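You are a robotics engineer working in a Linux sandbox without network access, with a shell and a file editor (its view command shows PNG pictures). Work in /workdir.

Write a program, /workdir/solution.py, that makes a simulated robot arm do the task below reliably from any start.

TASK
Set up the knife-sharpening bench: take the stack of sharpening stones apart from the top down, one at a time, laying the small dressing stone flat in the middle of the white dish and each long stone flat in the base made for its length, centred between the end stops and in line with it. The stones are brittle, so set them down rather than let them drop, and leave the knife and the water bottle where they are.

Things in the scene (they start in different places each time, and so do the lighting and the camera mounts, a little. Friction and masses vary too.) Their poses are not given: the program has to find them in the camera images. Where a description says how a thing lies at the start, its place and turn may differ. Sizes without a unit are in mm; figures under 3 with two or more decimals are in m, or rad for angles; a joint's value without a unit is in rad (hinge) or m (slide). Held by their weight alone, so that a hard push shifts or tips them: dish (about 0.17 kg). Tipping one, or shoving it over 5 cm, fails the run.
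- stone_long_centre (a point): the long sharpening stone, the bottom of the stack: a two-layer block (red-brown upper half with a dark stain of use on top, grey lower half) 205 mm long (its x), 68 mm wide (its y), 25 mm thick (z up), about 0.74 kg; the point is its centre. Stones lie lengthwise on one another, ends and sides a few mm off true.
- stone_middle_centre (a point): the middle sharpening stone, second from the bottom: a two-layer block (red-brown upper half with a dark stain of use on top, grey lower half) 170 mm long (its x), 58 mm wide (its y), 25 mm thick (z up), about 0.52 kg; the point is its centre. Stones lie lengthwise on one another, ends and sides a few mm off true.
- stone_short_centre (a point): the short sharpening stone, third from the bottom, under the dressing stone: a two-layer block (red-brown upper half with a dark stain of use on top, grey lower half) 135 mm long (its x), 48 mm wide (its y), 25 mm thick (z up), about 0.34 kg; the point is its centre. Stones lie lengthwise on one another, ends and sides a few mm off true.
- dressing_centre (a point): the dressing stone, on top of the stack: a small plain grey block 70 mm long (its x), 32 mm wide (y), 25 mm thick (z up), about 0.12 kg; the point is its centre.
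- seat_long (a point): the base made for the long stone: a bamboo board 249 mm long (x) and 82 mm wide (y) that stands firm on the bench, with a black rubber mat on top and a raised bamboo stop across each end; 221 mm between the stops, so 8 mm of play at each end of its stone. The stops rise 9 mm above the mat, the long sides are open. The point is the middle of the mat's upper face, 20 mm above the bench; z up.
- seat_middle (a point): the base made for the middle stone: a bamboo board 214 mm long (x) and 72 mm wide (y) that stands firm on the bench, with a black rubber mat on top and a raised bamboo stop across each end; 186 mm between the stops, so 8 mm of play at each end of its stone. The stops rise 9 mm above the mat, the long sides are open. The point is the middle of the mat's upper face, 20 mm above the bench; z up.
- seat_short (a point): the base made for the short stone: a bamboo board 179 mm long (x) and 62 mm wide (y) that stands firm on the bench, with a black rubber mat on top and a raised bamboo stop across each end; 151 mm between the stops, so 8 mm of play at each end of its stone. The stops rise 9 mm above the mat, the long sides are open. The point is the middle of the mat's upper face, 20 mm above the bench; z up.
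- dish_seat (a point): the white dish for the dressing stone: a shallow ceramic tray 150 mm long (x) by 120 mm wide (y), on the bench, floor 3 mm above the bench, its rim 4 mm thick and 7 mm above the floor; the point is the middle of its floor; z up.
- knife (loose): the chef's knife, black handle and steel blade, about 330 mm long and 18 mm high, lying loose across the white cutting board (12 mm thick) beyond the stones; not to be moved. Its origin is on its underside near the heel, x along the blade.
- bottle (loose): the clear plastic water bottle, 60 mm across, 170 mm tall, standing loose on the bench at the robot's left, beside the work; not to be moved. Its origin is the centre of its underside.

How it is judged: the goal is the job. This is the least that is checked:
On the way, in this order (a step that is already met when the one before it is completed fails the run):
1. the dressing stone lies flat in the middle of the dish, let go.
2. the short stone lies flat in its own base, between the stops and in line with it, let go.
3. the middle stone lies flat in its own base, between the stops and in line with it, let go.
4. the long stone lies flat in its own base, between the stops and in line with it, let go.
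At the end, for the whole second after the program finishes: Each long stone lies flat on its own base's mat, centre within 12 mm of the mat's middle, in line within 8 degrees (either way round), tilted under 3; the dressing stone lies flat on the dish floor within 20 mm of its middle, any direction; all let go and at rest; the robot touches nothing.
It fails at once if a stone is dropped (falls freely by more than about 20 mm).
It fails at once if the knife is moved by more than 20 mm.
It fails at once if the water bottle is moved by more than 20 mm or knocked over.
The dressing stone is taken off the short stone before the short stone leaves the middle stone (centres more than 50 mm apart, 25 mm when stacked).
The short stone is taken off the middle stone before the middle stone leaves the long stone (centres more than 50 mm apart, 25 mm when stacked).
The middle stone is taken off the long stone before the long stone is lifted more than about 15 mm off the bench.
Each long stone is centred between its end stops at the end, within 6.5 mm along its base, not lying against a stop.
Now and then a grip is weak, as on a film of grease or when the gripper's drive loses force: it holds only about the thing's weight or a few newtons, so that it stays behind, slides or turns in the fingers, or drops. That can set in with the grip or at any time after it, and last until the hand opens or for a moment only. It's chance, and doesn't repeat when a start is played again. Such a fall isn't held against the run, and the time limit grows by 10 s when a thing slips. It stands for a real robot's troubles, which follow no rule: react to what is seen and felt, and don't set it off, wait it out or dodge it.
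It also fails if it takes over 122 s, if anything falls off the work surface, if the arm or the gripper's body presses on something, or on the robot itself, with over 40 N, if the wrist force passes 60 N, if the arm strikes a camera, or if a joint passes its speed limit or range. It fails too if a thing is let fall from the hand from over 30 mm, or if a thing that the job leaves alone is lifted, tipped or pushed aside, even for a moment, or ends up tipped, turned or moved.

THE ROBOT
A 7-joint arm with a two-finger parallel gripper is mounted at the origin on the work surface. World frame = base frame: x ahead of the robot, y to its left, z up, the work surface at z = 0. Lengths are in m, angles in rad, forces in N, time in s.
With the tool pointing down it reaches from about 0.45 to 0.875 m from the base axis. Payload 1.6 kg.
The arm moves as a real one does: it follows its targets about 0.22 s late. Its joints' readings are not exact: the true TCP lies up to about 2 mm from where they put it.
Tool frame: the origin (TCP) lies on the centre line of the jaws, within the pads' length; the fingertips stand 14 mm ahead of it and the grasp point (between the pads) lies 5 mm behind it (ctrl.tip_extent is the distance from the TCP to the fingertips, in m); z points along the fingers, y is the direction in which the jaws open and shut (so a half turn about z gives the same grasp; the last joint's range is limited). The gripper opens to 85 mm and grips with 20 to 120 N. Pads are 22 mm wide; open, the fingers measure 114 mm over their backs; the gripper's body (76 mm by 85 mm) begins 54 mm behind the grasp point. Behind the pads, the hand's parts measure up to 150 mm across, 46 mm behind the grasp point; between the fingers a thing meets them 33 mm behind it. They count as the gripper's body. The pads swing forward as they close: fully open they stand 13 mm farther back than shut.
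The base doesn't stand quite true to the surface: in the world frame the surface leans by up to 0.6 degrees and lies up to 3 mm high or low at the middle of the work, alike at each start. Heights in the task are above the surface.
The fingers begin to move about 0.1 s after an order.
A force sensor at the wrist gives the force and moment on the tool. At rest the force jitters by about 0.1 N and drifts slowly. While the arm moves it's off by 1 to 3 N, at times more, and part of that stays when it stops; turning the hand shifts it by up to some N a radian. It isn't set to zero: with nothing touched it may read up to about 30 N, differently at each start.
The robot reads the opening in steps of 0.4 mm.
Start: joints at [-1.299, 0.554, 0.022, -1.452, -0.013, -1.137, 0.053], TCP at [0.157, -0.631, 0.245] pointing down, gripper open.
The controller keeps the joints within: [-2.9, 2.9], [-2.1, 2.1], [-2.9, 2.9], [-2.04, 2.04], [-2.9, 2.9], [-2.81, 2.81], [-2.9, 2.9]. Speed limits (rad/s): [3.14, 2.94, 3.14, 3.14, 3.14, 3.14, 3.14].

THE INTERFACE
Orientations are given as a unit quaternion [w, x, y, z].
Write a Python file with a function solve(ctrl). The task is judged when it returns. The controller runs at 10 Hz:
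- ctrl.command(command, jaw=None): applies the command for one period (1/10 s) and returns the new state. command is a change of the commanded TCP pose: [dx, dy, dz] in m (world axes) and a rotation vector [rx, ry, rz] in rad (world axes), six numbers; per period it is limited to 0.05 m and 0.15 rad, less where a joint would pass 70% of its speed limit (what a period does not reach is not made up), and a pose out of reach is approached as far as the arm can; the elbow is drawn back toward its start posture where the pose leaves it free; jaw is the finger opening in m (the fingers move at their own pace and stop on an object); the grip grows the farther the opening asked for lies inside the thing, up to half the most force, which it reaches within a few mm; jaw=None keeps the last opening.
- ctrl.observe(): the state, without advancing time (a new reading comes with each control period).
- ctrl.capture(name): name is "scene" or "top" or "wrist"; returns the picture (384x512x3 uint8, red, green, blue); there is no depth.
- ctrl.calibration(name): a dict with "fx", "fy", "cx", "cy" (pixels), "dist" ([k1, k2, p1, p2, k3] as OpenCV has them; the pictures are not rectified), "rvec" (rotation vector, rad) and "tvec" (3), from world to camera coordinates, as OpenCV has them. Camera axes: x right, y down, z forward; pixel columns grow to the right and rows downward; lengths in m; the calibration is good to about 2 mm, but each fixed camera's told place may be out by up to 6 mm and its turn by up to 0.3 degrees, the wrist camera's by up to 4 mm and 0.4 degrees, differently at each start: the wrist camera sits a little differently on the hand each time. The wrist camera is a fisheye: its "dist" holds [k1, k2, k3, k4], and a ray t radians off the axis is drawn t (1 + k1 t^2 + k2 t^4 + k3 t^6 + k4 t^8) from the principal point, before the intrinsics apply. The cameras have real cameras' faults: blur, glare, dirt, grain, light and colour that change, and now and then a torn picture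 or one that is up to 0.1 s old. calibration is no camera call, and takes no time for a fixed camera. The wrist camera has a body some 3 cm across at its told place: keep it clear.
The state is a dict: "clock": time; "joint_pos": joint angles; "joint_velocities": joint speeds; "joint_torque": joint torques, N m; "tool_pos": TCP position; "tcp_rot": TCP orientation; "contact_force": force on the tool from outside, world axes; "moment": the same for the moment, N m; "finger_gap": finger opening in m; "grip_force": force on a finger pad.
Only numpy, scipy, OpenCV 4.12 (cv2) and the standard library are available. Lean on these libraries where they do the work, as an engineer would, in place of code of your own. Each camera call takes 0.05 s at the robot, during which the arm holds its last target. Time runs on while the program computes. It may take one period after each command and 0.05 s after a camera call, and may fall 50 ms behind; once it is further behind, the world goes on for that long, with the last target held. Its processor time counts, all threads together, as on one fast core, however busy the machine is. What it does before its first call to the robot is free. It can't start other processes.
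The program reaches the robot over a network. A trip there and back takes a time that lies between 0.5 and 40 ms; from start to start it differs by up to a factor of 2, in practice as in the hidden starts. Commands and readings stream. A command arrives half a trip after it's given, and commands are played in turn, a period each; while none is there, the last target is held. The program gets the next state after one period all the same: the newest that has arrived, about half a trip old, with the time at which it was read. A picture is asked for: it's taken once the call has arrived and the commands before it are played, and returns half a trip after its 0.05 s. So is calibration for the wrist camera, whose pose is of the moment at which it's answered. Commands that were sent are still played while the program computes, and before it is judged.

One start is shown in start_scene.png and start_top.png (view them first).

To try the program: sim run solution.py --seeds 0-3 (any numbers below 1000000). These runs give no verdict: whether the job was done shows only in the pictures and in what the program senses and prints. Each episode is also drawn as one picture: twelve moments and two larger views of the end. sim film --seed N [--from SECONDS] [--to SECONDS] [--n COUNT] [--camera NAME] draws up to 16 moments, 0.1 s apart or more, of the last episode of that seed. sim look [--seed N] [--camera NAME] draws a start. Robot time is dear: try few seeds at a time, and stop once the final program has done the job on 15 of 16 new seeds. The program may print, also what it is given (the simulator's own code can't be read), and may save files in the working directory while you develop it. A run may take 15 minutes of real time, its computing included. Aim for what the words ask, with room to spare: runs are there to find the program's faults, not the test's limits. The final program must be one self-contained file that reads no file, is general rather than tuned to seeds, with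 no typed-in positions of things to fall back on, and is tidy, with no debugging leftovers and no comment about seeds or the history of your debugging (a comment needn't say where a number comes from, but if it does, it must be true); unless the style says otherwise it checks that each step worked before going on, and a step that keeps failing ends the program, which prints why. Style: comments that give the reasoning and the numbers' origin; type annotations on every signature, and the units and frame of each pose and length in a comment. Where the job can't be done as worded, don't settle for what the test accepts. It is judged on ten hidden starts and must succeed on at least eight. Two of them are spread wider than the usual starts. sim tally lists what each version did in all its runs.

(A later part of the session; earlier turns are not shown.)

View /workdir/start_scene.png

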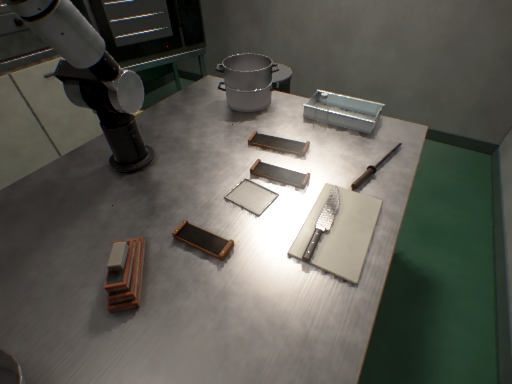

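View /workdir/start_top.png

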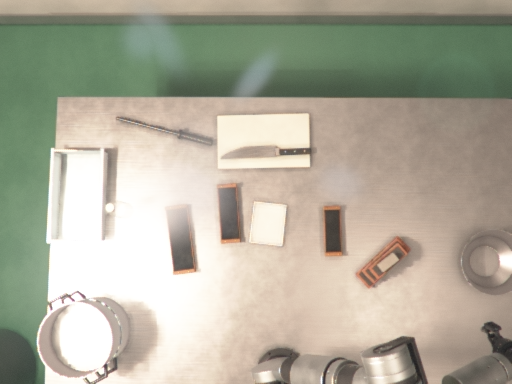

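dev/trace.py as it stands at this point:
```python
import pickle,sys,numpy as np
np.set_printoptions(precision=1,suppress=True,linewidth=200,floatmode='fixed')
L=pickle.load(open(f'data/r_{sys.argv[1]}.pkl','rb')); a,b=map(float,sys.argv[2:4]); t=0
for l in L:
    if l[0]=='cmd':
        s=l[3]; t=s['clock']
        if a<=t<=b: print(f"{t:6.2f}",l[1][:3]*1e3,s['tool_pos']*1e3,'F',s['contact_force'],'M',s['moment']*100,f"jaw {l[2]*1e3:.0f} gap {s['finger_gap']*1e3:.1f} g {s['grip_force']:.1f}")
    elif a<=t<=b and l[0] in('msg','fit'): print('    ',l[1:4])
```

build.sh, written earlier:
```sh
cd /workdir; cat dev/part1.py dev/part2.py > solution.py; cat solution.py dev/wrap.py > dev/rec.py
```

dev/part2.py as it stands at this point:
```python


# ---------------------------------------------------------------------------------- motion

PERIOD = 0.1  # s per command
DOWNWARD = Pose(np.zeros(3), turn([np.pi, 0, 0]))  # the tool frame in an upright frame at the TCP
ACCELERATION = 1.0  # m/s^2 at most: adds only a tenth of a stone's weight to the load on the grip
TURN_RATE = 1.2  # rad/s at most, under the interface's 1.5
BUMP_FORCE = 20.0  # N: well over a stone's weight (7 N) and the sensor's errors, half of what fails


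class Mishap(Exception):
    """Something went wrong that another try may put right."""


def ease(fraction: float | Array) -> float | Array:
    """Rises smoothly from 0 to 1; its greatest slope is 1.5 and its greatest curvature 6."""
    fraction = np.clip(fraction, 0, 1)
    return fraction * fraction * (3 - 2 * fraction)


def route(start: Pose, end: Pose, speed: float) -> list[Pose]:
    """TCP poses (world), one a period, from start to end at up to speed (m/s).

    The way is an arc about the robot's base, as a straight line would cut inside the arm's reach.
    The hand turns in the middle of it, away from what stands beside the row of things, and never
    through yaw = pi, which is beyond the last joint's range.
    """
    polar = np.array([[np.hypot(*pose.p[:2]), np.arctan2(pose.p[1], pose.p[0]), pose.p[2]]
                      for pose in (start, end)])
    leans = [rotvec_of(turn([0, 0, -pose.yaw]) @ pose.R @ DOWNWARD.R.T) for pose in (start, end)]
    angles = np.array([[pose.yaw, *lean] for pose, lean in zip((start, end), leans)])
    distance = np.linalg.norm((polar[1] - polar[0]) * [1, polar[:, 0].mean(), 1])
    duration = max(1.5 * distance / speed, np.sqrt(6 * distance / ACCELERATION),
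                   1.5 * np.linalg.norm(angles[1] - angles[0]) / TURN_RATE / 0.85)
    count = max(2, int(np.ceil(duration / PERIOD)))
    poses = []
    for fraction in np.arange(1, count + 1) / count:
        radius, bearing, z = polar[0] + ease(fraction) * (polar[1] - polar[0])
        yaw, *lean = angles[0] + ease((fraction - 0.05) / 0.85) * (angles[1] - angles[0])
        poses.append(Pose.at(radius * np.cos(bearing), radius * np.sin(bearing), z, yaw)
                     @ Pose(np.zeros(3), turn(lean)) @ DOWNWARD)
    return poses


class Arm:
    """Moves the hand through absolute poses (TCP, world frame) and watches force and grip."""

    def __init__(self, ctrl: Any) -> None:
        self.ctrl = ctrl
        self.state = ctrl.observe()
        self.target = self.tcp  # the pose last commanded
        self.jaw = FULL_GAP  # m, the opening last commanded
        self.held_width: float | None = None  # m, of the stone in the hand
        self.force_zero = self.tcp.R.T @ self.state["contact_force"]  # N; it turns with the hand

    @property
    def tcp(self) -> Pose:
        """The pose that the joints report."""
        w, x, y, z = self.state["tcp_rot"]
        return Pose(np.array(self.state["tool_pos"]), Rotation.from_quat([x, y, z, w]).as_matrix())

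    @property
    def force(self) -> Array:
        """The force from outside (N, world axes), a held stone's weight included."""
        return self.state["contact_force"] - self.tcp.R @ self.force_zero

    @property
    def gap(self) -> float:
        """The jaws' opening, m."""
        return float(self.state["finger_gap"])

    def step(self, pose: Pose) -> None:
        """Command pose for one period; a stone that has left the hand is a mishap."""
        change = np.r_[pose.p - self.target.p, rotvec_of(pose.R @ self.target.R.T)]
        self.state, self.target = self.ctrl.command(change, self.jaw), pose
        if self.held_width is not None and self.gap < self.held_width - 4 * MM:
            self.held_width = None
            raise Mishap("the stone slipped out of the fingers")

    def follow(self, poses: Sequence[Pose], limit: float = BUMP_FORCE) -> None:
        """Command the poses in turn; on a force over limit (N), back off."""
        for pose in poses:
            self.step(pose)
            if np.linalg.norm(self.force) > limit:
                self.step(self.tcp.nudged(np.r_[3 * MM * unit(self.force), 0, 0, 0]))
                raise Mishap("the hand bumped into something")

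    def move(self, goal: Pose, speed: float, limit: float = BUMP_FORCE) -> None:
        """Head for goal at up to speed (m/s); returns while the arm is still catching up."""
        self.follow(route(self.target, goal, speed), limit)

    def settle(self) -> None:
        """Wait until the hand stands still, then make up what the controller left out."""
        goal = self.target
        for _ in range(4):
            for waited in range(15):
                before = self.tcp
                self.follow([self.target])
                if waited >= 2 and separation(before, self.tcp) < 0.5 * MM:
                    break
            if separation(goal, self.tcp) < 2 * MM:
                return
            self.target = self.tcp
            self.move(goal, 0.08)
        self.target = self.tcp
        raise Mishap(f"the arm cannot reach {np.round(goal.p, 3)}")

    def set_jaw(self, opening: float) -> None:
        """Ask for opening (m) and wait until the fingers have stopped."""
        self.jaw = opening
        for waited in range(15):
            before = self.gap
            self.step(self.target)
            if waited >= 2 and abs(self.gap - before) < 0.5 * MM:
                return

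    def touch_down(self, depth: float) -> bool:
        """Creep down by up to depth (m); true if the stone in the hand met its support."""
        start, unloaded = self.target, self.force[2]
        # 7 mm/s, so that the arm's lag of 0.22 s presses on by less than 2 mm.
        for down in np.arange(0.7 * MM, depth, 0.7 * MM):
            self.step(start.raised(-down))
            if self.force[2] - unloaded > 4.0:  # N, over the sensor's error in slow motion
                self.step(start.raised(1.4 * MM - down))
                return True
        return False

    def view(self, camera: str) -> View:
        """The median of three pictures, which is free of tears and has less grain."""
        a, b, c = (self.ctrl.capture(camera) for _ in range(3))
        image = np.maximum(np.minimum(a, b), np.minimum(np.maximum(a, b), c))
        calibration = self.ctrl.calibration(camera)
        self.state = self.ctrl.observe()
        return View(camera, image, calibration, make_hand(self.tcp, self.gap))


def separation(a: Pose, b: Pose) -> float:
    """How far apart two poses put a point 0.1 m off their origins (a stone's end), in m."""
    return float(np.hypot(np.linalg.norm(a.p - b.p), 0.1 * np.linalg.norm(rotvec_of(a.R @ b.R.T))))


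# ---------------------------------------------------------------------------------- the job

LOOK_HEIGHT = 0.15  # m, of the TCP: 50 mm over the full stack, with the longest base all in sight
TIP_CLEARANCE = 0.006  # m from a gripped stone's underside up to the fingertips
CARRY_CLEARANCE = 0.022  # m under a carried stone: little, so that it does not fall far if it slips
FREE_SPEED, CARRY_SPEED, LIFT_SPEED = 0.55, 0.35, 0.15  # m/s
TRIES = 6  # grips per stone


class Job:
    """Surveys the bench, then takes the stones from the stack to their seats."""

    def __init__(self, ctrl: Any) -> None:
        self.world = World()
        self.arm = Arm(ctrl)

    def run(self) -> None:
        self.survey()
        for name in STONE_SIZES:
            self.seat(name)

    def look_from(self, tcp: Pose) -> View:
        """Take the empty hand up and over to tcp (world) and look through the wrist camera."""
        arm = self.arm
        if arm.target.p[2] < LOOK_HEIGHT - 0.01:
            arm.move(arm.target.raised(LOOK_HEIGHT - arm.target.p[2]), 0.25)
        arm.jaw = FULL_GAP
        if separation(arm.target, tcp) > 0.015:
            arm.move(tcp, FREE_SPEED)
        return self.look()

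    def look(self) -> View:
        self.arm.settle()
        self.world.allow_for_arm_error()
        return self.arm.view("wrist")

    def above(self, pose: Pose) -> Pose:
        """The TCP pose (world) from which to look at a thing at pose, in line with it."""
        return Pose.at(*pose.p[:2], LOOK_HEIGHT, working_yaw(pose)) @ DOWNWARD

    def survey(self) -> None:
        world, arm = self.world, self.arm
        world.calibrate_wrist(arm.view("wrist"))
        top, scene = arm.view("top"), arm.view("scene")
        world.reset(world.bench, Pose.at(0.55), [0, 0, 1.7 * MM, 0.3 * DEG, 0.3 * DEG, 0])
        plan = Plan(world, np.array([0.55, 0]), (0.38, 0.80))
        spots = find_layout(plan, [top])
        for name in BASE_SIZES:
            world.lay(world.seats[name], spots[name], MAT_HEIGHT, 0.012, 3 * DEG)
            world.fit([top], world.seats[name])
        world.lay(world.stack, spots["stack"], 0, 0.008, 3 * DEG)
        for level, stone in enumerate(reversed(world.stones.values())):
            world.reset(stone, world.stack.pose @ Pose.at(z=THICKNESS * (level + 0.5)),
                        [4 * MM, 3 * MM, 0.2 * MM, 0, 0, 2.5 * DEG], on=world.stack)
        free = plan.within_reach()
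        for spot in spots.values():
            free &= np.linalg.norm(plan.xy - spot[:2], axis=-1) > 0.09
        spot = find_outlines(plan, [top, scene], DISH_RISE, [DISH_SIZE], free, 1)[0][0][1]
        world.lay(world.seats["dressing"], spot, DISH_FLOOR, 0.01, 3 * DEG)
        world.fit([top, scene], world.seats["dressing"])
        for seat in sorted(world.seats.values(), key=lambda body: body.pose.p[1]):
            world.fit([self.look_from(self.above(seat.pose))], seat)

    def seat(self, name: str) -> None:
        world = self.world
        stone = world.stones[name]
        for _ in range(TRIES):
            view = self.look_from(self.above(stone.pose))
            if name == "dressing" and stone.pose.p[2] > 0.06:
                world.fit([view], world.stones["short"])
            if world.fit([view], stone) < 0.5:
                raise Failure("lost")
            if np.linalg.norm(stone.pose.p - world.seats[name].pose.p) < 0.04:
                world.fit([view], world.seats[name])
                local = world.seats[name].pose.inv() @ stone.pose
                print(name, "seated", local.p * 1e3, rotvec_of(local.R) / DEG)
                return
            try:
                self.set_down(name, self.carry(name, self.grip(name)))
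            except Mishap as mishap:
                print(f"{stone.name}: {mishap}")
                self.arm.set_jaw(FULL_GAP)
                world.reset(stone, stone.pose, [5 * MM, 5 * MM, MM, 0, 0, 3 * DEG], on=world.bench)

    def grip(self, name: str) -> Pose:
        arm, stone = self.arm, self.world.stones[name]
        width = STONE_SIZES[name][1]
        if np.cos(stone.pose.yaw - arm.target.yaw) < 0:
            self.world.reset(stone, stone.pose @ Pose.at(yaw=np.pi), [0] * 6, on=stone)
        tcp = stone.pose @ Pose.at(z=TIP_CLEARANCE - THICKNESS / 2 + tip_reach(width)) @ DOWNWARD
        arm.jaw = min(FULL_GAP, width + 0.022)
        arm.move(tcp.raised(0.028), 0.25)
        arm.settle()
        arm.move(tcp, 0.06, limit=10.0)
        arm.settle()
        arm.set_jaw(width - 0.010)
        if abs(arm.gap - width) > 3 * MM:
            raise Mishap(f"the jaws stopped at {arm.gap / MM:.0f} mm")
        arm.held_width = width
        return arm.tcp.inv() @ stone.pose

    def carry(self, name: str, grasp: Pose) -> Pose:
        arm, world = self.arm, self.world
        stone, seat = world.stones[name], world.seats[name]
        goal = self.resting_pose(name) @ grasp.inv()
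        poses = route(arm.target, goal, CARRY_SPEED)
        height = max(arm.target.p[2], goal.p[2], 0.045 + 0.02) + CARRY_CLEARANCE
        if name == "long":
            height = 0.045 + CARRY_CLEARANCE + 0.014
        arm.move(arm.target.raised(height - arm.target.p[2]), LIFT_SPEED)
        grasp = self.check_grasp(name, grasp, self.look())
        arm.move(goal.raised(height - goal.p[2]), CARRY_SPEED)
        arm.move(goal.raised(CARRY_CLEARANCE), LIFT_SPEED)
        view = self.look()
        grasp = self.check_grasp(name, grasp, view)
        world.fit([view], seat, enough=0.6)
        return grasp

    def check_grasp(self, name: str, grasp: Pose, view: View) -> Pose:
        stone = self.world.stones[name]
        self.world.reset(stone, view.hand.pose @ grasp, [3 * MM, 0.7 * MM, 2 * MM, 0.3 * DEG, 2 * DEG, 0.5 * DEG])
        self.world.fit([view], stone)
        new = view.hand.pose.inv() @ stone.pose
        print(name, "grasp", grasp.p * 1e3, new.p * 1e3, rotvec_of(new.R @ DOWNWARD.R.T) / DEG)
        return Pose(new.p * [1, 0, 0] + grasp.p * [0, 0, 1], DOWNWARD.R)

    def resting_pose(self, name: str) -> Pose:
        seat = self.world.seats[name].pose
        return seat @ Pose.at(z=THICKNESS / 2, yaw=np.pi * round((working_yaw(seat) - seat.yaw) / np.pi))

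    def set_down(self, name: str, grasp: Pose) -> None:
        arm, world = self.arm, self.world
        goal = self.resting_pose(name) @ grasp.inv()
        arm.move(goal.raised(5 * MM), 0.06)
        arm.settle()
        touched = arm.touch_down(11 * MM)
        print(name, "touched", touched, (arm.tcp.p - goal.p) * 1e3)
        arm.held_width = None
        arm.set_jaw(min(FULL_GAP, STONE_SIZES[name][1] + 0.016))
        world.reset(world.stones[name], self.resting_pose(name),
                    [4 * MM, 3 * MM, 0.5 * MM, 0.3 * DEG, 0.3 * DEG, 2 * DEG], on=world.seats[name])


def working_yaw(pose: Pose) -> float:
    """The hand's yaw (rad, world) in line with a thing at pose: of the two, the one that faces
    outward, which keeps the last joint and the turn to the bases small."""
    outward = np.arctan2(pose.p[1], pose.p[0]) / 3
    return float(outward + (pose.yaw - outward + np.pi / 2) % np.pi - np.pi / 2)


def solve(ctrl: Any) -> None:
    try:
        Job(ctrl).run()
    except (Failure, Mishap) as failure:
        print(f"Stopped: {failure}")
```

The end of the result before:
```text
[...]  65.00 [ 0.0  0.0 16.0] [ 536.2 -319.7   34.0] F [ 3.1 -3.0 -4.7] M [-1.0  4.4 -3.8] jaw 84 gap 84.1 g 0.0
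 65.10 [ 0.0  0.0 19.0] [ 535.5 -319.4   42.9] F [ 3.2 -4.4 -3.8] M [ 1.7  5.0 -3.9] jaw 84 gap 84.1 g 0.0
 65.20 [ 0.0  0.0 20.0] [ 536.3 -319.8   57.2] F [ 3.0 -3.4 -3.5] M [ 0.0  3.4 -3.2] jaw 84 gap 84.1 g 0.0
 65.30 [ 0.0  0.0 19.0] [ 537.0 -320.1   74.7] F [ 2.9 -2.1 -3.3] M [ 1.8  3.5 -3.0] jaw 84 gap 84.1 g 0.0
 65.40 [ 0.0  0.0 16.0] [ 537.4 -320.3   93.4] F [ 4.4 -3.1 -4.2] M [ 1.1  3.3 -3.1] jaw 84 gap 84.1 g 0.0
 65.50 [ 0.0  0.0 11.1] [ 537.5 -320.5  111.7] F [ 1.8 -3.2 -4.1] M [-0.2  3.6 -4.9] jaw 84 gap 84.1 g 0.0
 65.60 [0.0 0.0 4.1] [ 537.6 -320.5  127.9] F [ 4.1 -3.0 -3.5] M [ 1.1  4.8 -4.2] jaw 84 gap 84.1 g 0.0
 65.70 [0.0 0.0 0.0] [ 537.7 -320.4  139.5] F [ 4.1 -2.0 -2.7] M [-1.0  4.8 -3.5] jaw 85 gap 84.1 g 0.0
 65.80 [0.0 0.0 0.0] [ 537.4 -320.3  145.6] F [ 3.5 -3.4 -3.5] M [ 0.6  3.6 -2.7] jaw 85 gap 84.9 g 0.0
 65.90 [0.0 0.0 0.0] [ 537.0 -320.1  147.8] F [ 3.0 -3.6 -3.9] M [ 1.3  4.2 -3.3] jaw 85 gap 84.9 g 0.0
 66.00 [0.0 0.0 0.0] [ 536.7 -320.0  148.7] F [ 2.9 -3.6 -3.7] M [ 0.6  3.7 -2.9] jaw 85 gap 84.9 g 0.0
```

```bash
cd /workdir; sed -i 's/np.arange(0.7 \* MM, depth, 0.7 \* MM)/np.arange(0.5 * MM, depth, 0.5 * MM)/; s/unloaded > 4.0/unloaded > 2.5/; s/goal.raised(5 \* MM)/goal.raised(4 * MM)/' dev/part2.py; sh dev/build.sh; sim run dev/rec.py --seeds 2-5
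```

```text
seed 2: ran (75.15 s, 1.34 s of it while the program computed)
  peaks (forces smoothed over 0.04 s; joint_speed as a share of its limit): {'wrist_N': 19.52, 'joint_speed': 0.43}
  printed:
    [ 17.9] dressing grasp [ 0.4 -0.3  7.1] [-1.8 -0.2  7.6] [0.  0.7 0. ]
    [ 22.2] dressing grasp [-1.8 -0.   7.1] [-1.2 -0.2  7.9] [-0.  -0.8  0.3]
    [ 24.5] dressing touched True [ 0.1 -0.4  0.6]
    [ 26.4] dressing seated [ 2.   0.7 12.5] [-0.   0.   0.7]
    [ 33.6] short grasp [ 0.4 -0.2  5.3] [-0.8  0.1  7. ] [ 0.   1.5 -0.1]
    [ 37.3] short grasp [-0.8  0.   5.3] [-0.5 -0.   6.3] [ 0.   1.1 -0.2]
    [ 40.2] short touched True [ 0.1 -0.6 -0.7]
    [ 42.1] short seated [ 0.3 -0.5 12.4] [-0.  -0.   0.2]
    [ 49.6] middle grasp [ 0.4 -0.5  3.4] [-0.3 -0.2  3.3] [ 0.1 -0.1  0.2]
    [ 53.7] middle grasp [-0.3 -0.   3.4] [-0.1  0.   3.3] [ 0.  -0.6  0.1]
    [ 56.1] middle touched True [ 0.2 -0.5  0.5]
    [ 58.2] middle seated [ 0.7 -1.1 12.5] [ 0.   0.1 -0.2]
    [ 65.8] long grasp [-0.4 -0.2  0.3] [ 0.1 -0.1  0.7] [ 0.   0.3 -0.2]
    [ 68.9] long grasp [ 0.1 -0.   0.3] [ 0.1 -0.   1.2] [-0.  -0.3  0.1]
    [ 71.6] long touched True [ 0.1 -0.4 -0.1]
    [ 73.5] long seated [-0.4 -0.8 12.3] [ 0.  -0.1  0.1]
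    fits padp:1.00 shob:1.00 midb:0.96 lonb:1.00 disd:0.98 shob:0.86 midb:0.85 disd:0.93 lonb:0.85 shos:0.88 dres:0.98 dres:0.96 dres:0.89 disd:0.97 dres:1.00 disd:0.94 shos:0.93 shos:0.90 shos:1.00 shob:0.97 shos:1.00 shob:0.89 mids:0.99 mids:0.97 mids:1.00 midb:0.86 mids:1.00 midb:0.93 lons:0.97 lons:1.00 lons:0.99 lonb:0.92 lons:1.00 lonb:0.85
    log 66429959
seed 3: ran (76.9 s, 1.43 s of it while the program computed)
  peaks (forces smoothed over 0.04 s; joint_speed as a share of its limit): {'wrist_N': 22.98, 'joint_speed': 0.39}
  printed:
    [ 17.8] dressing grasp [-0.2 -1.2  5.8] [-1.1 -0.9  5.8] [ 0.  -0.2 -0.3]
    [ 21.7] dressing grasp [-1.1 -0.   5.8] [-0.8 -0.5  7.3] [-0.  -1.9 -0.2]
    [ 24.0] dressing touched True [-0.7 -1.  -0.3]
    [ 25.9] dressing seated [ 1.2  0.4 12.5] [-0.   0.   0.1]
    [ 32.7] short grasp [-0.5 -0.8  4.6] [-1.2  0.   5.9] [0.  0.  0.1]
    [ 37.5] short grasp [-1.2  0.   4.6] [ 0.3 -0.1  8.4] [ 0.   1.2 -0.4]
    [ 39.3] short touched True [0.7 0.7 2.4]
    [ 41.1] short seated [ 0.1  1.8 12.5] [-0.  -0.1  0.3]
    [ 48.8] middle stone: the stone slipped out of the fingers
    [ 54.9] middle grasp [-0.6 -0.6  2.9] [-0.4  0.2  3.5] [ 0.  -0.2 -0.2]
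    [ 57.7] middle grasp [-0.4  0.   2.9] [-0.2 -0.2  3.4] [0.  0.1 0. ]
    [ 59.9] middle touched True [-0.3 -0.6  0.8]
    [ 61.8] middle seated [ 0.1 -0.3 12.5] [0.  0.2 0. ]
    [ 68.5] long grasp [-0.5 -0.5  0.3] [-0.2  0.2  0.3] [ 0.1  0.3 -0.2]
    [ 71.0] long grasp [-0.2  0.   0.3] [-0.5 -0.1  0.2] [-0.   0.4 -0. ]
    [ 73.3] long touched True [-0.4 -0.9  0.5]
    [ 75.2] long seated [-0.9  0.  12.6] [ 0.  -0.1  0.1]
    fits padp:1.00 shob:1.00 midb:1.00 lonb:1.00 disd:0.99 midb:0.88 lonb:0.83 disd:1.00 shob:0.86 shos:0.87 dres:0.94 dres:0.89 dres:0.89 disd:1.00 dres:0.97 disd:1.00 shos:0.92 shos:0.98 shos:0.84 shob:0.93 shos:1.00 shob:0.97 mids:0.96 mids:0.93 mids:0.98 mids:1.00 midb:0.74 mids:1.00 midb:0.92 lons:0.88 lons:1.00 lons:1.00 lonb:1.00 lons:1.00 lonb:0.98
    log 19411960
seed 4: stopped at 79.47 s: the arm or the gripper's body pressed on something with over 40 N (gripper body/arm wrist3 on dressing_c0) (79.47 s, 1.0 s of it while the program computed)
  peaks (forces smoothed over 0.04 s; joint_speed as a share of its limit): {'wrist_N': 41.72, 'joint_speed': 0.42}
  printed:
    [ 14.9] dressing stone: the hand bumped into something
    [ 17.7] dressing stone: the hand bumped into something
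    [ 20.5] dressing stone: the hand bumped into something
    [ 23.2] dressing stone: the hand bumped into something
    [ 26.0] dressing stone: the hand bumped into something
    [ 28.8] dressing stone: the hand bumped into something
    [ 31.8] short stone: the hand bumped into something
    [ 34.9] short stone: the hand bumped into something
    [ 37.9] short stone: the hand bumped into something
    [ 41.0] short stone: the hand bumped into something
    [ 44.1] short stone: the hand bumped into something
    [ 47.1] short stone: the hand bumped into something
    [ 50.3] middle stone: the hand bumped into something
    [ 53.5] middle stone: the hand bumped into something
    [ 56.7] middle stone: the hand bumped into something
    [ 59.9] middle stone: the hand bumped into something
    [ 63.0] middle stone: the hand bumped into something
    [ 66.2] middle stone: the hand bumped into something
    [ 69.6] long stone: the hand bumped into something
    [ 73.0] long stone: the hand bumped into something
    [ 76.2] long stone: the hand bumped into something
seed 5: ran (88.06 s, 1.02 s of it while the program computed)
  peaks (forces smoothed over 0.04 s; joint_speed as a share of its limit): {'wrist_N': 22.47, 'joint_speed': 0.22}
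  printed:
    [ 15.0] dressing stone: the hand bumped into something
    [ 17.7] dressing stone: the hand bumped into something
    [ 20.6] dressing stone: the hand bumped into something
    [ 23.3] dressing stone: the hand bumped into something
    [ 26.0] dressing stone: the hand bumped into something
    [ 28.7] dressing stone: the hand bumped into something
    [ 31.7] short stone: the hand bumped into something
    [ 34.9] short stone: the hand bumped into something
    [ 37.9] short stone: the hand bumped into something
    [ 41.0] short stone: the hand bumped into something
    [ 44.0] short stone: the hand bumped into something
    [ 47.0] short stone: the hand bumped into something
    [ 50.2] middle stone: the hand bumped into something
    [ 53.6] middle stone: the hand bumped into something
    [ 57.0] middle stone: the hand bumped into something
    [ 60.3] middle stone: the hand bumped into something
    [ 63.6] middle stone: the hand bumped into something
    [ 66.9] middle stone: the hand bumped into something
    [ 70.0] long stone: the hand bumped into something
    [ 73.3] long stone: the hand bumped into something
    [ 76.5] long stone: the hand bumped into something
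    [ 79.8] long stone: the hand bumped into something
    [ 83.1] long stone: the hand bumped into something
    [ 86.4] long stone: the hand bumped into something
    fits padp:0.98 shob:0.99 midb:1.00 lonb:0.99 disd:1.00 disd:0.99 midb:0.81 lonb:0.74 shob:0.73 shos:0.70 dres:0.97 shos:0.93 dres:1.00 shos:0.92 dres:0.98 shos:0.94 dres:0.98 shos:0.93 dres:0.98 shos:0.90 dres:0.98 shos:0.93 shos:0.93 shos:0.90 shos:0.93 shos:0.90 shos:0.94 mids:0.91 mids:0.92 mids:0.93 mids:0.93 mids:0.90 mids:0.86 lons:0.96 lons:0.93 lons:0.99 lons:0.98 lons:0.99 lons:0.97
    log 81448963
seed 2 drawn, picture: /workdir/pics/film_20_2.png
seed 3 drawn, picture: /workdir/pics/film_20_3.png
seed 4 drawn, picture: /workdir/pics/film_20_4.png
seed 5 drawn, picture: /workdir/pics/film_20_5.png
4 run
```

```bash
cd /workdir; python dev/trace.py 81448963 0 15.2 | awk 'NR%6==1 || NR>115'; echo; python dev/trace.py 19411960 46.5 50; python - <<'E'
import pickle,glob,numpy as np
from scipy.spatial.transform import Rotation as Rot
np.set_printoptions(precision=1,suppress=True,linewidth=200)
for f in glob.glob('data/r_*'):
    S=[l[3] for l in pickle.load(open(f,'rb')) if l[0]=='cmd' and l[3]['grip_force']==0 and l[3]['tool_pos'][2]>.14]
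    R=Rot.from_quat(np.array([s['tcp_rot'] for s in S])[:,[1,2,3,0]]).as_matrix(); F=np.array([s['contact_force'] for s in S])
    A=np.concatenate([R[:,:2,:2],np.tile(np.eye(2),(len(R),1,1))],2).reshape(-1,4); x=np.linalg.lstsq(A,F[:,:2].ravel())[0]
    print(f,x,(A@x-F[:,:2].ravel()).std(),F[:,2].mean(),F[:,2].std(),abs(F[:,2]-F[:,2].mean()).max())
E
```

```text
     ([0], 'pads', 0.9814814814814815)
  1.83 [12.2  4.7 -2.0] [ 157.4 -630.2  244.9] F [  1.8 -10.6  -1.9] M [-69.7  -4.0 -32.7] jaw 85 gap 84.9 g 0.0
  2.43 [33.9 26.3 -6.7] [ 270.6 -576.1  226.1] F [ -0.3 -13.7  -2.4] M [-73.6  -4.0 -26.5] jaw 85 gap 84.9 g 0.0
  3.03 [17.9 33.9 -6.2] [ 455.5 -403.3  186.3] F [  3.6 -12.8  -2.6] M [-81.5  -6.2   1.2] jaw 85 gap 84.9 g 0.0
  3.63 [ 1.0  4.0 -0.7] [ 539.9 -229.0  156.0] F [ -0.1 -11.3  -3.0] M [-78.8  -6.7  20.3] jaw 85 gap 84.9 g 0.0
     ([33], 'dish', 0.993421052631579)
  4.95 [ 4.3 22.1  0.0] [ 560.1 -158.3  150.3] F [ -0.6 -11.8  -2.7] M [-86.1  -6.1  21.9] jaw 85 gap 84.9 g 0.0
  5.55 [0.0 0.0 0.0] [577.0 -62.0 150.3] F [  1.1 -12.5  -2.7] M [-82.7  -8.1  22.5] jaw 85 gap 84.9 g 0.0
  6.27 [-1.3  4.8  0.0] [577.1 -57.3 150.4] F [  0.5 -12.6  -2.1] M [-85.7  -6.9  23.2] jaw 85 gap 84.9 g 0.0
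  6.87 [-12.6  22.8   0.0] [550.0  21.3 150.2] F [  1.2 -10.7  -4.0] M [-86.2  -5.7  22.0] jaw 85 gap 84.9 g 0.0
  7.47 [0.0 0.0 0.0] [493.6 118.9 150.7] F [  0.8 -12.8  -2.0] M [-81.5  -3.4  19.9] jaw 85 gap 84.9 g 0.0
  8.18 [1.0 3.7 0.0] [489.8 122.6 150.5] F [  0.4 -12.9  -2.1] M [-84.0  -4.8  18.8] jaw 85 gap 84.9 g 0.0
  8.78 [ 0.8 26.2  0.0] [503.3 191.8 150.4] F [  3.0 -13.0  -1.4] M [-87.2  -7.2  26.3] jaw 85 gap 84.9 g 0.0
  9.38 [0.0 0.0 0.0] [502.2 318.6 150.1] F [  0.4 -12.2  -2.5] M [-82.8  -8.2  36.3] jaw 85 gap 84.9 g 0.0
 10.10 [ 2.9 -3.2  0.0] [500.9 331.1 150.4] F [  0.4 -13.1  -2.0] M [-87.0  -9.4  37.3] jaw 85 gap 84.9 g 0.0
 10.70 [ 19.6 -37.5   0.0] [555.5 261.3 150.4] F [ -1.4 -12.8  -2.2] M [-82.6  -6.6  33.9] jaw 85 gap 84.9 g 0.0
 11.30 [  0.5 -53.2   0.0] [651.5  16.0 150.2] F [ -0.4 -10.3  -2.8] M [-83.1  -8.3  18.2] jaw 85 gap 84.9 g 0.0
 11.90 [-11.5 -28.2   0.0] [ 631.3 -269.5  150.0] F [  0.5 -14.6  -2.1] M [-83.3  -6.5   4.7] jaw 85 gap 84.9 g 0.0
 12.50 [0.0 0.0 0.0] [ 585.7 -384.3  150.1] F [  0.7 -11.8  -2.0] M [-80.3  -5.7   2.8] jaw 85 gap 84.9 g 0.0
 13.10 [ 0.2 -3.3 -0.1] [ 584.5 -387.0  150.5] F [  0.4 -11.3  -2.1] M [-78.7  -4.7   2.0] jaw 85 gap 84.9 g 0.0
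 13.20 [ 0.3 -6.1 -0.2] [ 584.4 -387.7  150.4] F [  0.7 -11.1  -2.8] M [-78.7  -4.5   1.9] jaw 85 gap 84.9 g 0.0
 13.30 [ 0.1 -3.3 -0.1] [ 584.5 -390.5  151.1] F [  0.2 -11.0  -2.3] M [-80.0  -6.0   2.1] jaw 85 gap 84.9 g 0.0
 13.40 [0.0 0.0 0.0] [ 584.8 -394.8  151.1] F [  0.4 -11.3  -1.8] M [-80.5  -5.3   2.1] jaw 85 gap 84.9 g 0.0
 13.50 [0.0 0.0 0.0] [ 584.7 -397.7  150.2] F [  0.6 -11.9  -2.0] M [-80.3  -4.0   1.8] jaw 85 gap 84.9 g 0.0
 13.60 [0.0 0.0 0.0] [ 584.6 -398.9  149.7] F [  0.4 -11.4  -2.0] M [-80.2  -5.5   1.8] jaw 85 gap 84.9 g 0.0
 13.70 [0.0 0.0 0.0] [ 584.9 -399.3  149.8] F [  0.7 -11.6  -2.3] M [-80.3  -4.0   2.3] jaw 85 gap 84.9 g 0.0
     ([128], 'short stone', 0.7024390243902439)
     ([128], 'dressing stone', 0.9696969696969697)
 14.03 [ 0.2  0.0 -3.4] [ 585.1 -399.6  149.6] F [  0.7 -11.7  -2.1] M [-79.4  -5.2   1.7] jaw 54 gap 84.9 g 0.0
 14.12 [ 0.5  0.1 -8.0] [ 585.2 -399.7  149.5] F [  0.1 -11.4  -1.7] M [-80.6  -3.4   2.1] jaw 54 gap 74.9 g 0.0
 14.22 [ 0.6  0.1 -9.6] [ 586.1 -400.1  147.0] F [  0.8 -11.0  -1.3] M [-79.4  -5.5   2.2] jaw 54 gap 61.0 g 0.0
 14.32 [ 0.5  0.1 -8.0] [ 586.3 -399.9  140.2] F [  1.1 -11.7  -1.5] M [-79.2  -4.7   1.7] jaw 54 gap 54.0 g 0.0
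 14.43 [ 0.2  0.0 -3.4] [ 586.4 -399.6  131.6] F [  2.0 -11.9  -1.7] M [-80.6  -4.5   2.0] jaw 54 gap 54.0 g 0.0
 14.53 [0.0 0.0 0.0] [ 586.4 -399.4  124.2] F [  0.6 -11.6  -1.9] M [-79.6  -4.4   3.6] jaw 54 gap 54.0 g 0.0
 14.62 [0.0 0.0 0.0] [ 586.6 -399.3  120.0] F [  1.0 -11.7  -2.1] M [-79.4  -5.8   3.7] jaw 54 gap 54.0 g 0.0
 14.72 [0.0 0.0 0.0] [ 586.9 -399.4  118.7] F [  0.7 -11.6  -1.7] M [-80.9  -5.1   2.0] jaw 54 gap 54.0 g 0.0
 14.82 [0.0 0.0 0.0] [ 587.1 -399.4  118.4] F [  0.5 -11.9  -1.9] M [-79.4  -4.7   3.2] jaw 54 gap 54.0 g 0.0
 14.93 [ 0.0  0.0 -1.6] [ 587.2 -399.4  118.1] F [  0.6 -12.1  -1.8] M [-81.2  -4.5   3.5] jaw 54 gap 54.0 g 0.0
 15.03 [-2.7 -2.1  2.1] [ 587.2 -399.4  117.7] F [  0.7 -11.5  -1.6] M [-80.0  -5.5   2.7] jaw 54 gap 54.0 g 0.0
     (15.025, 'dressing stone: the hand bumped into something')
 15.12 [0.0 0.0 0.0] [ 586.4 -399.8  117.0] F [  0.6 -11.8  -2.0] M [-80.8  -4.6   4.5] jaw 85 gap 54.0 g 0.0

 46.53 [0.0 0.0 0.0] [ 585.2 -306.1   68.0] F [3.9 0.3 0.2] M [-0.1 -4.9  3.4] jaw 80 gap 79.9 g 0.0
 46.63 [0.0 0.0 0.0] [ 585.2 -306.1   67.5] F [ 3.5 -0.0  0.4] M [-1.0 -5.1  2.2] jaw 80 gap 79.9 g 0.0
 46.73 [ 0.0  0.0 -1.2] [ 585.1 -306.1   67.1] F [3.4 0.1 0.5] M [ 0.4 -4.8  3.4] jaw 80 gap 79.9 g 0.0
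 46.83 [ 0.0  0.0 -3.2] [ 585.1 -306.1   66.7] F [3.6 0.3 0.5] M [-0.2 -5.2  2.0] jaw 80 gap 79.9 g 0.0
 46.93 [ 0.0  0.0 -4.5] [ 585.2 -306.2   65.5] F [ 3.7 -0.1  0.7] M [ 0.7 -5.0  2.7] jaw 80 gap 79.9 g 0.0
 47.03 [ 0.0  0.0 -5.1] [ 585.1 -306.2   62.8] F [3.6 0.3 0.4] M [-0.5 -6.0  2.4] jaw 80 gap 79.9 g 0.0
 47.13 [ 0.0  0.0 -5.1] [ 585.0 -306.1   58.9] F [ 3.8 -0.1 -0.3] M [-1.3 -4.9  2.1] jaw 80 gap 79.9 g 0.0
 47.23 [ 0.0  0.0 -4.5] [ 584.9 -306.1   54.1] F [3.5 0.2 0.7] M [-1.1 -6.4  1.1] jaw 80 gap 79.9 g 0.0
 47.33 [ 0.0  0.0 -3.2] [ 584.9 -306.1   49.3] F [ 3.4  0.5 -0.0] M [ 0.3 -5.0  2.5] jaw 80 gap 79.9 g 0.0
 47.43 [ 0.0  0.0 -1.2] [ 584.8 -306.0   45.0] F [ 3.4  0.9 -0.4] M [-0.2 -5.7  1.7] jaw 80 gap 79.9 g 0.0
 47.53 [0.0 0.0 0.0] [ 584.8 -306.0   41.7] F [ 3.7  0.2 -0.5] M [-0.5 -5.8  2.4] jaw 80 gap 79.9 g 0.0
 47.63 [0.0 0.0 0.0] [ 584.8 -306.0   39.9] F [ 3.5 -0.4  0.0] M [ 0.4 -5.2  3.1] jaw 80 gap 79.9 g 0.0
 47.73 [0.0 0.0 0.0] [ 584.9 -306.1   39.3] F [3.6 0.4 0.4] M [-0.2 -3.9  2.3] jaw 80 gap 79.9 g 0.0
 47.83 [0.0 0.0 0.0] [ 585.0 -306.1   39.0] F [3.7 0.2 0.5] M [ 0.3 -4.3  2.4] jaw 80 gap 79.9 g 0.0
 47.93 [0.0 0.0 0.0] [ 585.0 -306.1   38.8] F [4.0 0.3 0.2] M [-0.2 -5.9  2.6] jaw 48 gap 79.9 g 0.0
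 48.03 [0.0 0.0 0.0] [ 584.9 -306.1   38.6] F [3.8 0.1 0.4] M [-0.6 -6.2  2.0] jaw 48 gap 71.0 g 0.0
 48.13 [0.0 0.0 0.0] [ 585.0 -306.0   38.7] F [-5.8  9.2 30.3] M [150.6 162.4  -4.2] jaw 48 gap 56.7 g 59.6
 48.23 [0.0 0.0 0.0] [ 585.2 -306.1   38.8] F [ 1.8  2.5 10.6] M [45.5 36.9  1.1] jaw 48 gap 56.7 g 68.1
 48.33 [0.0 0.0 3.6] [ 585.3 -306.2   38.7] F [3.2 1.2 7.1] M [20.7  2.1 -3.9] jaw 48 gap 56.7 g 68.0
 48.43 [0.0 0.0 8.9] [ 585.1 -306.1   38.7] F [ 4.2  0.2 -3.4] M [ -4.2 -14.0   2.9] jaw 48 gap 56.7 g 66.9
 48.53 [ 0.0  0.0 11.6] [ 584.0 -305.4   40.8] F [ 3.8  0.7 -4.7] M [ 0.8 -9.3  1.8] jaw 48 gap 56.7 g 62.2
 48.63 [ 0.0  0.0 11.6] [ 583.3 -305.2   47.7] F [ 3.1 -0.3 -3.8] M [ 2.3 -7.8  3.6] jaw 48 gap 56.4 g 63.2
 48.73 [0.0 0.0 8.9] [ 583.8 -305.6   58.5] F [ 2.5  0.6 -3.1] M [-1.7  1.3  3.3] jaw 48 gap 54.8 g 63.6
 48.83 [0.0 0.0 3.6] [ 585.2 -306.4   70.2] F [4.9 0.2 0.5] M [-0.3 -5.8  4.0] jaw 48 gap 47.9 g 0.0
     (48.8333, 'middle stone: the stone slipped out of the fingers')
 48.93 [0.0 0.0 0.0] [ 585.7 -306.6   79.1] F [3.9 0.4 0.3] M [-0.2 -4.6  2.8] jaw 85 gap 47.9 g 0.0
 49.03 [0.0 0.0 0.0] [ 585.5 -306.4   83.8] F [ 3.8  0.1 -0.2] M [ 0.4 -5.7  3.4] jaw 85 gap 57.5 g 0.0
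 49.13 [0.0 0.0 0.0] [ 585.1 -306.2   85.4] F [ 3.6 -0.1  0.4] M [-0.9 -5.2  2.4] jaw 85 gap 71.8 g 0.0
 49.23 [0.0 0.0 0.0] [ 584.8 -306.0   85.8] F [3.9 0.0 0.4] M [ 0.1 -5.3  3.0] jaw 85 gap 84.1 g 0.0
 49.33 [0.0 0.0 0.0] [ 584.8 -306.0   86.0] F [3.9 0.1 0.3] M [-1.6 -3.8  0.6] jaw 85 gap 84.9 g 0.0
 49.43 [0.0 0.0 0.0] [ 584.9 -306.1   86.4] F [3.8 0.4 0.3] M [-0.0 -6.0  3.8] jaw 85 gap 84.9 g 0.0
 49.53 [0.0 0.0 3.5] [ 585.0 -306.1   86.7] F [3.8 0.2 0.4] M [ 0.0 -3.8  3.6] jaw 85 gap 84.9 g 0.0
 49.63 [0.0 0.0 9.0] [ 584.9 -306.0   87.5] F [ 3.7  0.2 -0.1] M [-0.4 -6.1  2.4] jaw 85 gap 84.9 g 0.0
 49.73 [ 0.0  0.0 12.3] [ 584.4 -305.8   90.6] F [ 3.8 -0.6 -0.3] M [-0.6 -5.9  3.5] jaw 85 gap 84.9 g 0.0
 49.83 [ 0.0  0.0 13.4] [ 584.6 -305.9   98.0] F [ 3.7  0.0 -1.1] M [-0.6 -5.1  3.2] jaw 85 gap 84.9 g 0.0
 49.93 [ 0.0  0.0 12.3] [ 584.9 -306.1  108.7] F [ 3.7 -0.5 -0.4] M [-2.6 -5.3  2.6] jaw 85 gap 84.9 g 0.0
data/r_81448963.pkl [ -1.7  -0.2   2.  -12.9] 0.6187777866199927 -1.8699911498492772 0.5657960119752292 2.7649618323116147
data/r_66429959.pkl [ 1.1 -1.  -1.8 -2.5] 0.7039458606673106 -12.562103556082695 0.5993103735379088 2.821295622169867
data/r_21855689.pkl [ 3.9 -1.7 -1.2 -4.7] 0.7363470161925526 -3.634631192309349 0.7647216502919927 2.8291886942760542
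data/r_19411960.pkl [-0.5 -1.3  3.  -1.2] 0.7681520831381242 0.20468005334507858 0.8409304714500636 3.3016902178693903
```

```bash
cd /workdir; python dev/trace.py 19411960 31 39.6 | cut -c1-7,24-200; python - <<'E'
import pickle,glob,numpy as np
for f in ('21855689','66429959','19411960'):
    S=[l[3] for l in pickle.load(open(f'data/r_{f}.pkl','rb')) if l[0]=='cmd']
    run=[]
    for s in S:
        if s['grip_force']>0: run.append(s)
        elif run: print(f,round(run[0]['clock'],1),round(run[-1]['finger_gap']*1e3,1),' '.join(f"{s['grip_force']:.1f}" for s in run[:10]+run[10::6]),'Fpk',max(s['contact_force'][2] for s in run[:3])-S[0]['contact_force'][2]); run=[]
E
```

```text
 31.08 583.7 -308.7   66.5] F [3.9 0.0 0.3] M [ 0.4 -6.0  2.4] jaw 70 gap 69.9 g 0.0
 31.18 583.6 -308.6   65.5] F [3.6 0.4 0.1] M [ 0.2 -5.0  2.7] jaw 70 gap 69.9 g 0.0
 31.28 583.6 -308.6   65.4] F [3.5 0.3 0.4] M [-0.4 -5.1  2.3] jaw 70 gap 69.9 g 0.0
 31.38 583.8 -308.7   65.8] F [ 4.0  0.5 -0.0] M [-1.0 -4.9  2.4] jaw 38 gap 69.9 g 0.0
 31.48 583.9 -308.7   66.1] F [3.7 0.3 0.1] M [-2.2 -5.6  2.3] jaw 38 gap 60.6 g 0.0
 31.58 584.3 -308.7   66.6] F [0.9 2.7 3.8] M [32.1 34.8  5.2] jaw 38 gap 46.7 g 63.0
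 31.68 584.2 -308.7   66.6] F [3.8 0.9 3.7] M [ 16.4 -11.2   0.5] jaw 38 gap 46.7 g 63.6
 31.78 584.2 -308.7   66.6] F [3.9 1.1 3.9] M [ 21.2 -10.3   1.4] jaw 38 gap 46.7 g 63.6
 31.88 583.9 -308.6   66.6] F [ 3.5  0.4 -3.9] M [-0.3 -4.0  1.6] jaw 38 gap 46.7 g 62.8
 31.98 583.1 -308.4   68.7] F [ 3.6 -0.0 -3.5] M [-1.4 -6.7  2.6] jaw 38 gap 46.7 g 62.8
 32.08 582.6 -308.2   74.1] F [ 3.1 -0.2 -4.3] M [-0.1 -2.4  1.9] jaw 38 gap 46.7 g 62.8
 32.18 583.1 -308.5   80.7] F [ 3.0  0.5 -3.1] M [-0.2 -6.0  3.3] jaw 38 gap 46.7 g 62.8
 32.28 583.8 -308.7   85.4] F [ 4.1  0.5 -3.0] M [-0.3 -7.1  1.7] jaw 38 gap 46.7 g 62.8
 32.38 583.9 -308.7   87.1] F [ 3.3  0.0 -3.6] M [-1.2 -6.1  2.5] jaw 38 gap 46.7 g 62.8
 32.48 584.1 -308.8   87.6] F [ 3.7 -0.0 -3.8] M [-0.2 -5.5  3.2] jaw 38 gap 46.7 g 62.8
 32.58 584.4 -309.0   87.9] F [ 3.7 -0.0 -4.0] M [-1.0 -5.5  2.8] jaw 38 gap 46.7 g 62.8
 32.68 584.4 -309.0   88.1] F [ 4.0  0.2 -3.1] M [-0.3 -6.7  2.8] jaw 38 gap 46.7 g 62.8
     ([ne', 0.981651376146789)
     (3rasp [-0.5 -0.8  4.6] [-1.2  0.   5.9] [0.  0.  0.1]')
 33.05 583.7 -308.7   88.2] F [ 3.6 -0.0 -3.4] M [-1.4 -4.3  2.5] jaw 38 gap 46.7 g 62.8
 33.15 583.7 -308.3   88.1] F [ 3.3 -0.1 -3.6] M [-1.0 -4.9  3.2] jaw 38 gap 46.7 g 62.8
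 33.25  [ 584.1 -307.0   88.1] F [ 3.6 -0.2 -3.5] M [-6.8 -2.1  4.0] jaw 38 gap 46.7 g 62.8
 33.35  [ 585.9 -301.9   88.1] F [ 3.5 -2.1 -2.9] M [-6.8 -2.5  3.6] jaw 38 gap 46.7 g 62.8
 33.45  [ 589.4 -292.2   88.1] F [ 4.3 -1.2 -3.3] M [-5.9 -3.8  1.6] jaw 38 gap 46.7 g 62.8
 33.55  [ 593.9 -278.8   88.1] F [ 4.3 -1.6 -1.7] M [-5.5 -5.3  3.3] jaw 38 gap 46.7 g 62.8
 33.65  [ 599.0 -262.1   88.1] F [ 5.0  1.3 -3.5] M [-5.4 -5.7  2.8] jaw 38 gap 46.7 g 61.0
 33.75  [ 604.4 -242.3   88.1] F [ 5.6 -0.4 -3.9] M [-7.2 -7.7  2.6] jaw 38 gap 46.7 g 69.2
 33.85  [ 609.7 -219.6   88.1] F [ 2.9  2.5 -3.8] M [-3.6 -6.3  3.0] jaw 38 gap 46.7 g 69.3
 33.95  [ 614.6 -194.3   88.2] F [ 3.0 -0.8 -4.9] M [-3.2 -6.2  1.7] jaw 38 gap 46.7 g 69.3
 34.05  [ 618.7 -166.5   88.2] F [ 4.6 -0.5 -3.0] M [-3.1 -5.8  2.2] jaw 38 gap 46.7 g 69.3
 34.15  [ 621.8 -136.7   88.2] F [ 3.7 -1.4 -4.9] M [-1.5 -6.5  2.1] jaw 38 gap 46.7 g 69.3
 34.25  [ 623.5 -105.1   88.2] F [ 3.8  0.2 -4.0] M [-2.3 -9.3  0.8] jaw 38 gap 46.7 g 69.4
 34.35  [623.6 -72.3  88.3] F [ 3.5 -0.9 -3.9] M [-1.6 -8.7  1.6] jaw 38 gap 46.7 g 69.4
 34.45  [621.9 -38.5  88.3] F [ 3.4 -1.1 -2.7] M [-0.8 -7.2  2.0] jaw 38 gap 46.7 g 69.4
 34.55  [618.2  -4.3  88.3] F [ 4.0 -0.1 -4.1] M [-1.0 -7.9  2.4] jaw 38 gap 46.7 g 69.4
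 34.65 .0] [612.6  30.0  88.3] F [ 3.7  0.8 -4.3] M [ 0.7 -8.1  1.1] jaw 38 gap 46.7 g 69.4
 34.75 .0] [605.0  63.9  88.4] F [ 2.7 -0.1 -4.1] M [ 0.4 -8.0  0.9] jaw 38 gap 46.7 g 69.4
 34.85 .0] [595.6  97.0  88.4] F [ 3.6  0.7 -2.9] M [ 1.7 -5.4 -0.3] jaw 38 gap 46.7 g 69.4
 34.95 .0] [584.5 129.0  88.4] F [ 3.6  1.1 -2.9] M [ 1.8 -5.6  1.5] jaw 38 gap 46.7 g 69.4
 35.05 .0] [571.9 159.5  88.4] F [ 2.5  2.0 -3.7] M [ 2.8 -6.1  1.9] jaw 38 gap 46.7 g 69.4
 35.15 .0] [558.1 188.3  88.4] F [ 2.8  0.4 -2.1] M [ 2.6 -5.5  0.0] jaw 38 gap 46.7 g 69.4
 35.25 .0] [543.5 215.1  88.5] F [ 2.9  1.4 -5.1] M [ 3.4 -4.9  0.1] jaw 38 gap 46.7 g 69.4
 35.35 .0] [528.3 239.7  88.5] F [ 5.3  0.7 -3.6] M [ 3.1 -4.4 -0.2] jaw 38 gap 46.7 g 69.4
 35.45 .0] [513.1 262.0  88.5] F [ 1.8  1.0 -4.6] M [ 3.0 -3.1 -0.8] jaw 38 gap 46.7 g 69.4
 35.55 .0] [498.1 281.9  88.5] F [ 1.1  1.9 -2.2] M [ 2.5 -3.2  0.7] jaw 38 gap 46.7 g 69.4
 35.65 .0] [483.8 299.3  88.5] F [ 2.5  0.4 -3.1] M [ 2.4 -3.1 -0.5] jaw 38 gap 46.7 g 69.4
 35.75  [470.5 314.6  88.5] F [ 3.2 -1.1 -3.6] M [ 1.5 -2.0 -0.3] jaw 38 gap 46.7 g 69.4
 35.85  [458.5 327.7  88.5] F [ 1.4 -0.6 -4.2] M [ 4.2 -1.7 -0.3] jaw 38 gap 46.7 g 69.4
 35.95  [448.6 337.4  88.5] F [ 1.5  1.4 -2.1] M [3.4 0.3 0.6] jaw 38 gap 46.7 g 69.4
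 36.05  [441.2 343.9  88.4] F [ 2.2 -0.1 -3.1] M [ 1.9 -1.5 -1.1] jaw 38 gap 46.7 g 69.4
 36.15  [436.3 348.3  88.2] F [ 1.9  0.3 -3.4] M [2.5 1.5 0.2] jaw 38 gap 46.7 g 69.4
 36.25  [433.8 350.9  88.0] F [ 2.2  0.6 -3.0] M [ 2.0 -1.1 -0.1] jaw 38 gap 46.7 g 69.4
 36.35  [433.1 352.1  85.2] F [ 2.5 -0.1 -2.6] M [ 0.1 -3.2 -0.6] jaw 38 gap 46.7 g 69.4
 36.45  [432.3 352.3  78.7] F [ 2.0 -1.1 -3.1] M [ 1.8 -4.2  1.7] jaw 38 gap 46.7 g 69.4
 36.55 31.5 352.0  71.3] F [ 2.2 -0.0 -3.9] M [-0.8 -2.6 -0.4] jaw 38 gap 46.7 g 69.4
 36.65 31.1 352.0  66.6] F [ 2.0 -0.1 -3.6] M [-0.7 -2.9 -1.4] jaw 38 gap 46.7 g 69.4
 36.75 31.0 352.1  64.8] F [ 2.3 -0.2 -3.6] M [-0.7 -3.7 -0.9] jaw 38 gap 46.7 g 69.4
 36.85 30.8 352.1  64.3] F [ 2.1 -0.1 -3.5] M [ 1.1 -3.8 -1.2] jaw 38 gap 46.7 g 69.4
 36.95 30.5 352.0  64.1] F [ 2.4 -0.1 -3.6] M [-0.2 -3.7 -1.6] jaw 38 gap 46.7 g 69.4
 37.05 30.8 352.2  64.0] F [ 2.4 -0.4 -3.5] M [-0.3 -5.5  0.6] jaw 38 gap 46.7 g 69.4
 37.15 31.2 352.7  64.0] F [ 2.7 -0.2 -3.3] M [ 0.2 -3.3  0.9] jaw 38 gap 46.7 g 69.4
 37.25 31.8 353.3  64.0] F [ 2.5  0.2 -3.5] M [ 1.1 -4.7  0.6] jaw 38 gap 46.7 g 69.4
 37.35 32.3 354.0  63.9] F [ 2.5 -0.0 -3.1] M [-0.2 -4.7  0.6] jaw 38 gap 46.7 g 69.4
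 37.45 32.4 354.1  63.9] F [ 2.6 -0.2 -3.1] M [ 0.8 -4.4 -1.7] jaw 38 gap 46.7 g 69.4
     ([ne', 0.8421052631578947)
     (3sp [-1.2  0.   4.6] [ 0.3 -0.1  8.4] [ 0.   1.2 -0.4]')
     ([e', 0.9344262295081968)
 37.86  [432.4 354.2  63.9] F [ 2.3 -0.3 -3.4] M [-0.1 -3.5 -1.0] jaw 38 gap 46.7 g 69.4
 37.96  [432.3 354.1  63.6] F [ 2.8 -0.1 -3.5] M [-1.0 -5.3  0.3] jaw 38 gap 46.7 g 69.4
 38.06  [432.2 354.2  61.9] F [ 2.5 -0.1 -2.9] M [-1.0 -4.4 -0.4] jaw 38 gap 46.7 g 69.4
 38.16  [432.3 354.6  58.4] F [ 2.2  0.1 -3.3] M [ 0.0 -4.0 -0.4] jaw 38 gap 46.7 g 69.4
 38.26  [432.2 355.1  53.9] F [ 2.1 -0.2 -3.1] M [-1.8 -3.6 -0.9] jaw 38 gap 46.7 g 69.4
 38.36 32.0 355.3  49.8] F [ 1.8  0.1 -3.4] M [-0.2 -2.8  0.8] jaw 38 gap 46.7 g 69.4
 38.46 31.8 355.4  47.3] F [ 2.2  0.3 -3.4] M [-0.5 -4.0 -0.4] jaw 38 gap 46.7 g 69.4
 38.56 31.7 355.4  46.4] F [ 2.7 -0.5 -3.3] M [-0.1 -4.0 -0.2] jaw 38 gap 46.7 g 69.4
 38.66 31.6 355.4  46.1] F [ 2.6 -0.2 -3.4] M [-0.6 -4.0 -0.1] jaw 38 gap 46.7 g 69.4
 38.76  [431.6 355.4  46.0] F [ 2.4 -0.2 -3.3] M [-0.3 -4.0 -0.1] jaw 38 gap 46.7 g 69.4
 38.86  [431.8 355.5  45.8] F [ 2.4 -0.2 -3.4] M [-0.2 -4.1 -0.4] jaw 38 gap 46.7 g 69.4
 38.96  [431.8 355.6  45.4] F [ 2.0  0.3 -3.3] M [-1.0 -4.1 -0.6] jaw 38 gap 46.7 g 69.4
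 39.06  [431.8 355.6  44.9] F [ 2.6 -0.1 -2.7] M [-1.3 -4.1 -1.5] jaw 38 gap 46.7 g 69.4
 39.16  [431.9 355.6  44.6] F [ 2.3 -0.3 -0.3] M [-3.9 17.1 -0.1] jaw 38 gap 46.7 g 69.7
 39.26 32.0 355.6  44.3] F [ 1.3 -0.8  6.5] M [-10.2  56.7   0.8] jaw 38 gap 46.7 g 70.6
     (3ouched True [0.7 0.7 2.4]')
 39.36 32.0 355.6  44.3] F [ 2.1 -0.4  2.1] M [-9.0 34.9  1.0] jaw 64 gap 46.7 g 70.1
 39.46 32.1 355.8  44.4] F [2.5 0.1 0.3] M [-0.3 -3.9 -1.2] jaw 64 gap 56.0 g 0.0
 39.56 32.2 355.9  44.5] F [ 2.2 -0.1  0.4] M [-0.3 -3.3  0.5] jaw 64 gap 64.1 g 0.0
21855689 16.3 30.9 61.3 61.6 61.5 61.3 61.3 61.3 61.3 61.3 61.3 61.3 61.3 61.2 61.1 61.1 61.1 61.1 61.1 61.1 61.1 Fpk 2.9543218718880575
21855689 29.9 46.7 61.6 62.2 62.3 61.8 61.9 61.9 61.9 61.9 61.9 61.9 61.9 61.8 61.8 61.9 61.9 61.9 61.9 64.6 Fpk 5.965230111493565
21855689 42.5 56.7 59.0 67.6 67.5 66.1 65.5 65.5 65.5 65.5 65.6 65.6 65.6 65.6 65.5 65.5 65.5 65.5 65.5 65.5 65.5 65.5 Fpk 30.924371664924482
21855689 57.6 66.8 67.2 67.3 67.1 67.3 68.7 68.7 68.7 68.7 68.7 68.7 68.7 68.7 68.6 68.6 68.7 68.6 68.7 68.7 68.7 Fpk 5.225989459818767
66429959 17.0 30.9 62.2 62.2 62.2 62.0 62.0 62.0 62.0 62.0 62.0 62.0 62.0 61.9 61.9 61.9 61.9 61.9 61.9 61.9 61.9 61.9 63.6 Fpk 1.9915821472977875
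66429959 32.7 46.7 64.3 65.4 65.4 64.2 63.5 63.5 63.5 63.5 63.5 63.5 63.5 63.5 63.5 63.5 63.5 63.5 63.5 63.5 63.5 63.5 65.5 Fpk 12.041120317359473
66429959 48.4 56.7 59.9 67.4 67.4 66.7 66.5 66.5 66.5 66.5 66.5 66.5 66.5 66.5 66.4 66.4 66.4 66.4 66.4 66.4 66.4 66.4 66.4 Fpk 29.104608069330745
66429959 64.5 66.8 70.9 71.9 71.7 70.5 70.5 70.5 70.5 70.5 70.5 70.5 70.5 70.6 70.6 70.6 70.6 70.6 70.6 70.6 70.6 71.4 Fpk 2.3410209675786255
19411960 16.9 30.9 62.3 62.6 62.5 62.3 62.3 62.3 62.3 62.3 62.3 62.3 62.3 62.3 62.2 62.1 62.1 62.1 62.1 62.1 62.1 62.1 Fpk 3.4257203043507323
19411960 31.6 46.7 63.0 63.6 63.6 62.8 62.8 62.8 62.8 62.8 62.8 62.8 62.8 62.8 69.3 69.4 69.4 69.4 69.4 69.4 69.4 69.4 69.7 Fpk 3.7241538783749624
19411960 48.1 54.8 59.6 68.1 68.0 66.9 62.2 63.2 63.6 Fpk 30.116020558013364
19411960 53.7 56.7 58.9 68.3 68.3 67.0 66.4 66.4 66.4 66.4 66.4 66.4 66.4 66.4 66.4 66.4 66.4 66.4 66.4 66.4 Fpk 31.760102204588218
19411960 67.1 66.8 70.0 70.8 70.7 69.1 68.9 68.9 68.9 68.9 68.9 68.9 68.9 68.9 68.8 68.9 68.9 68.9 68.9 68.9 71.9 Fpk 13.50884584056923
```

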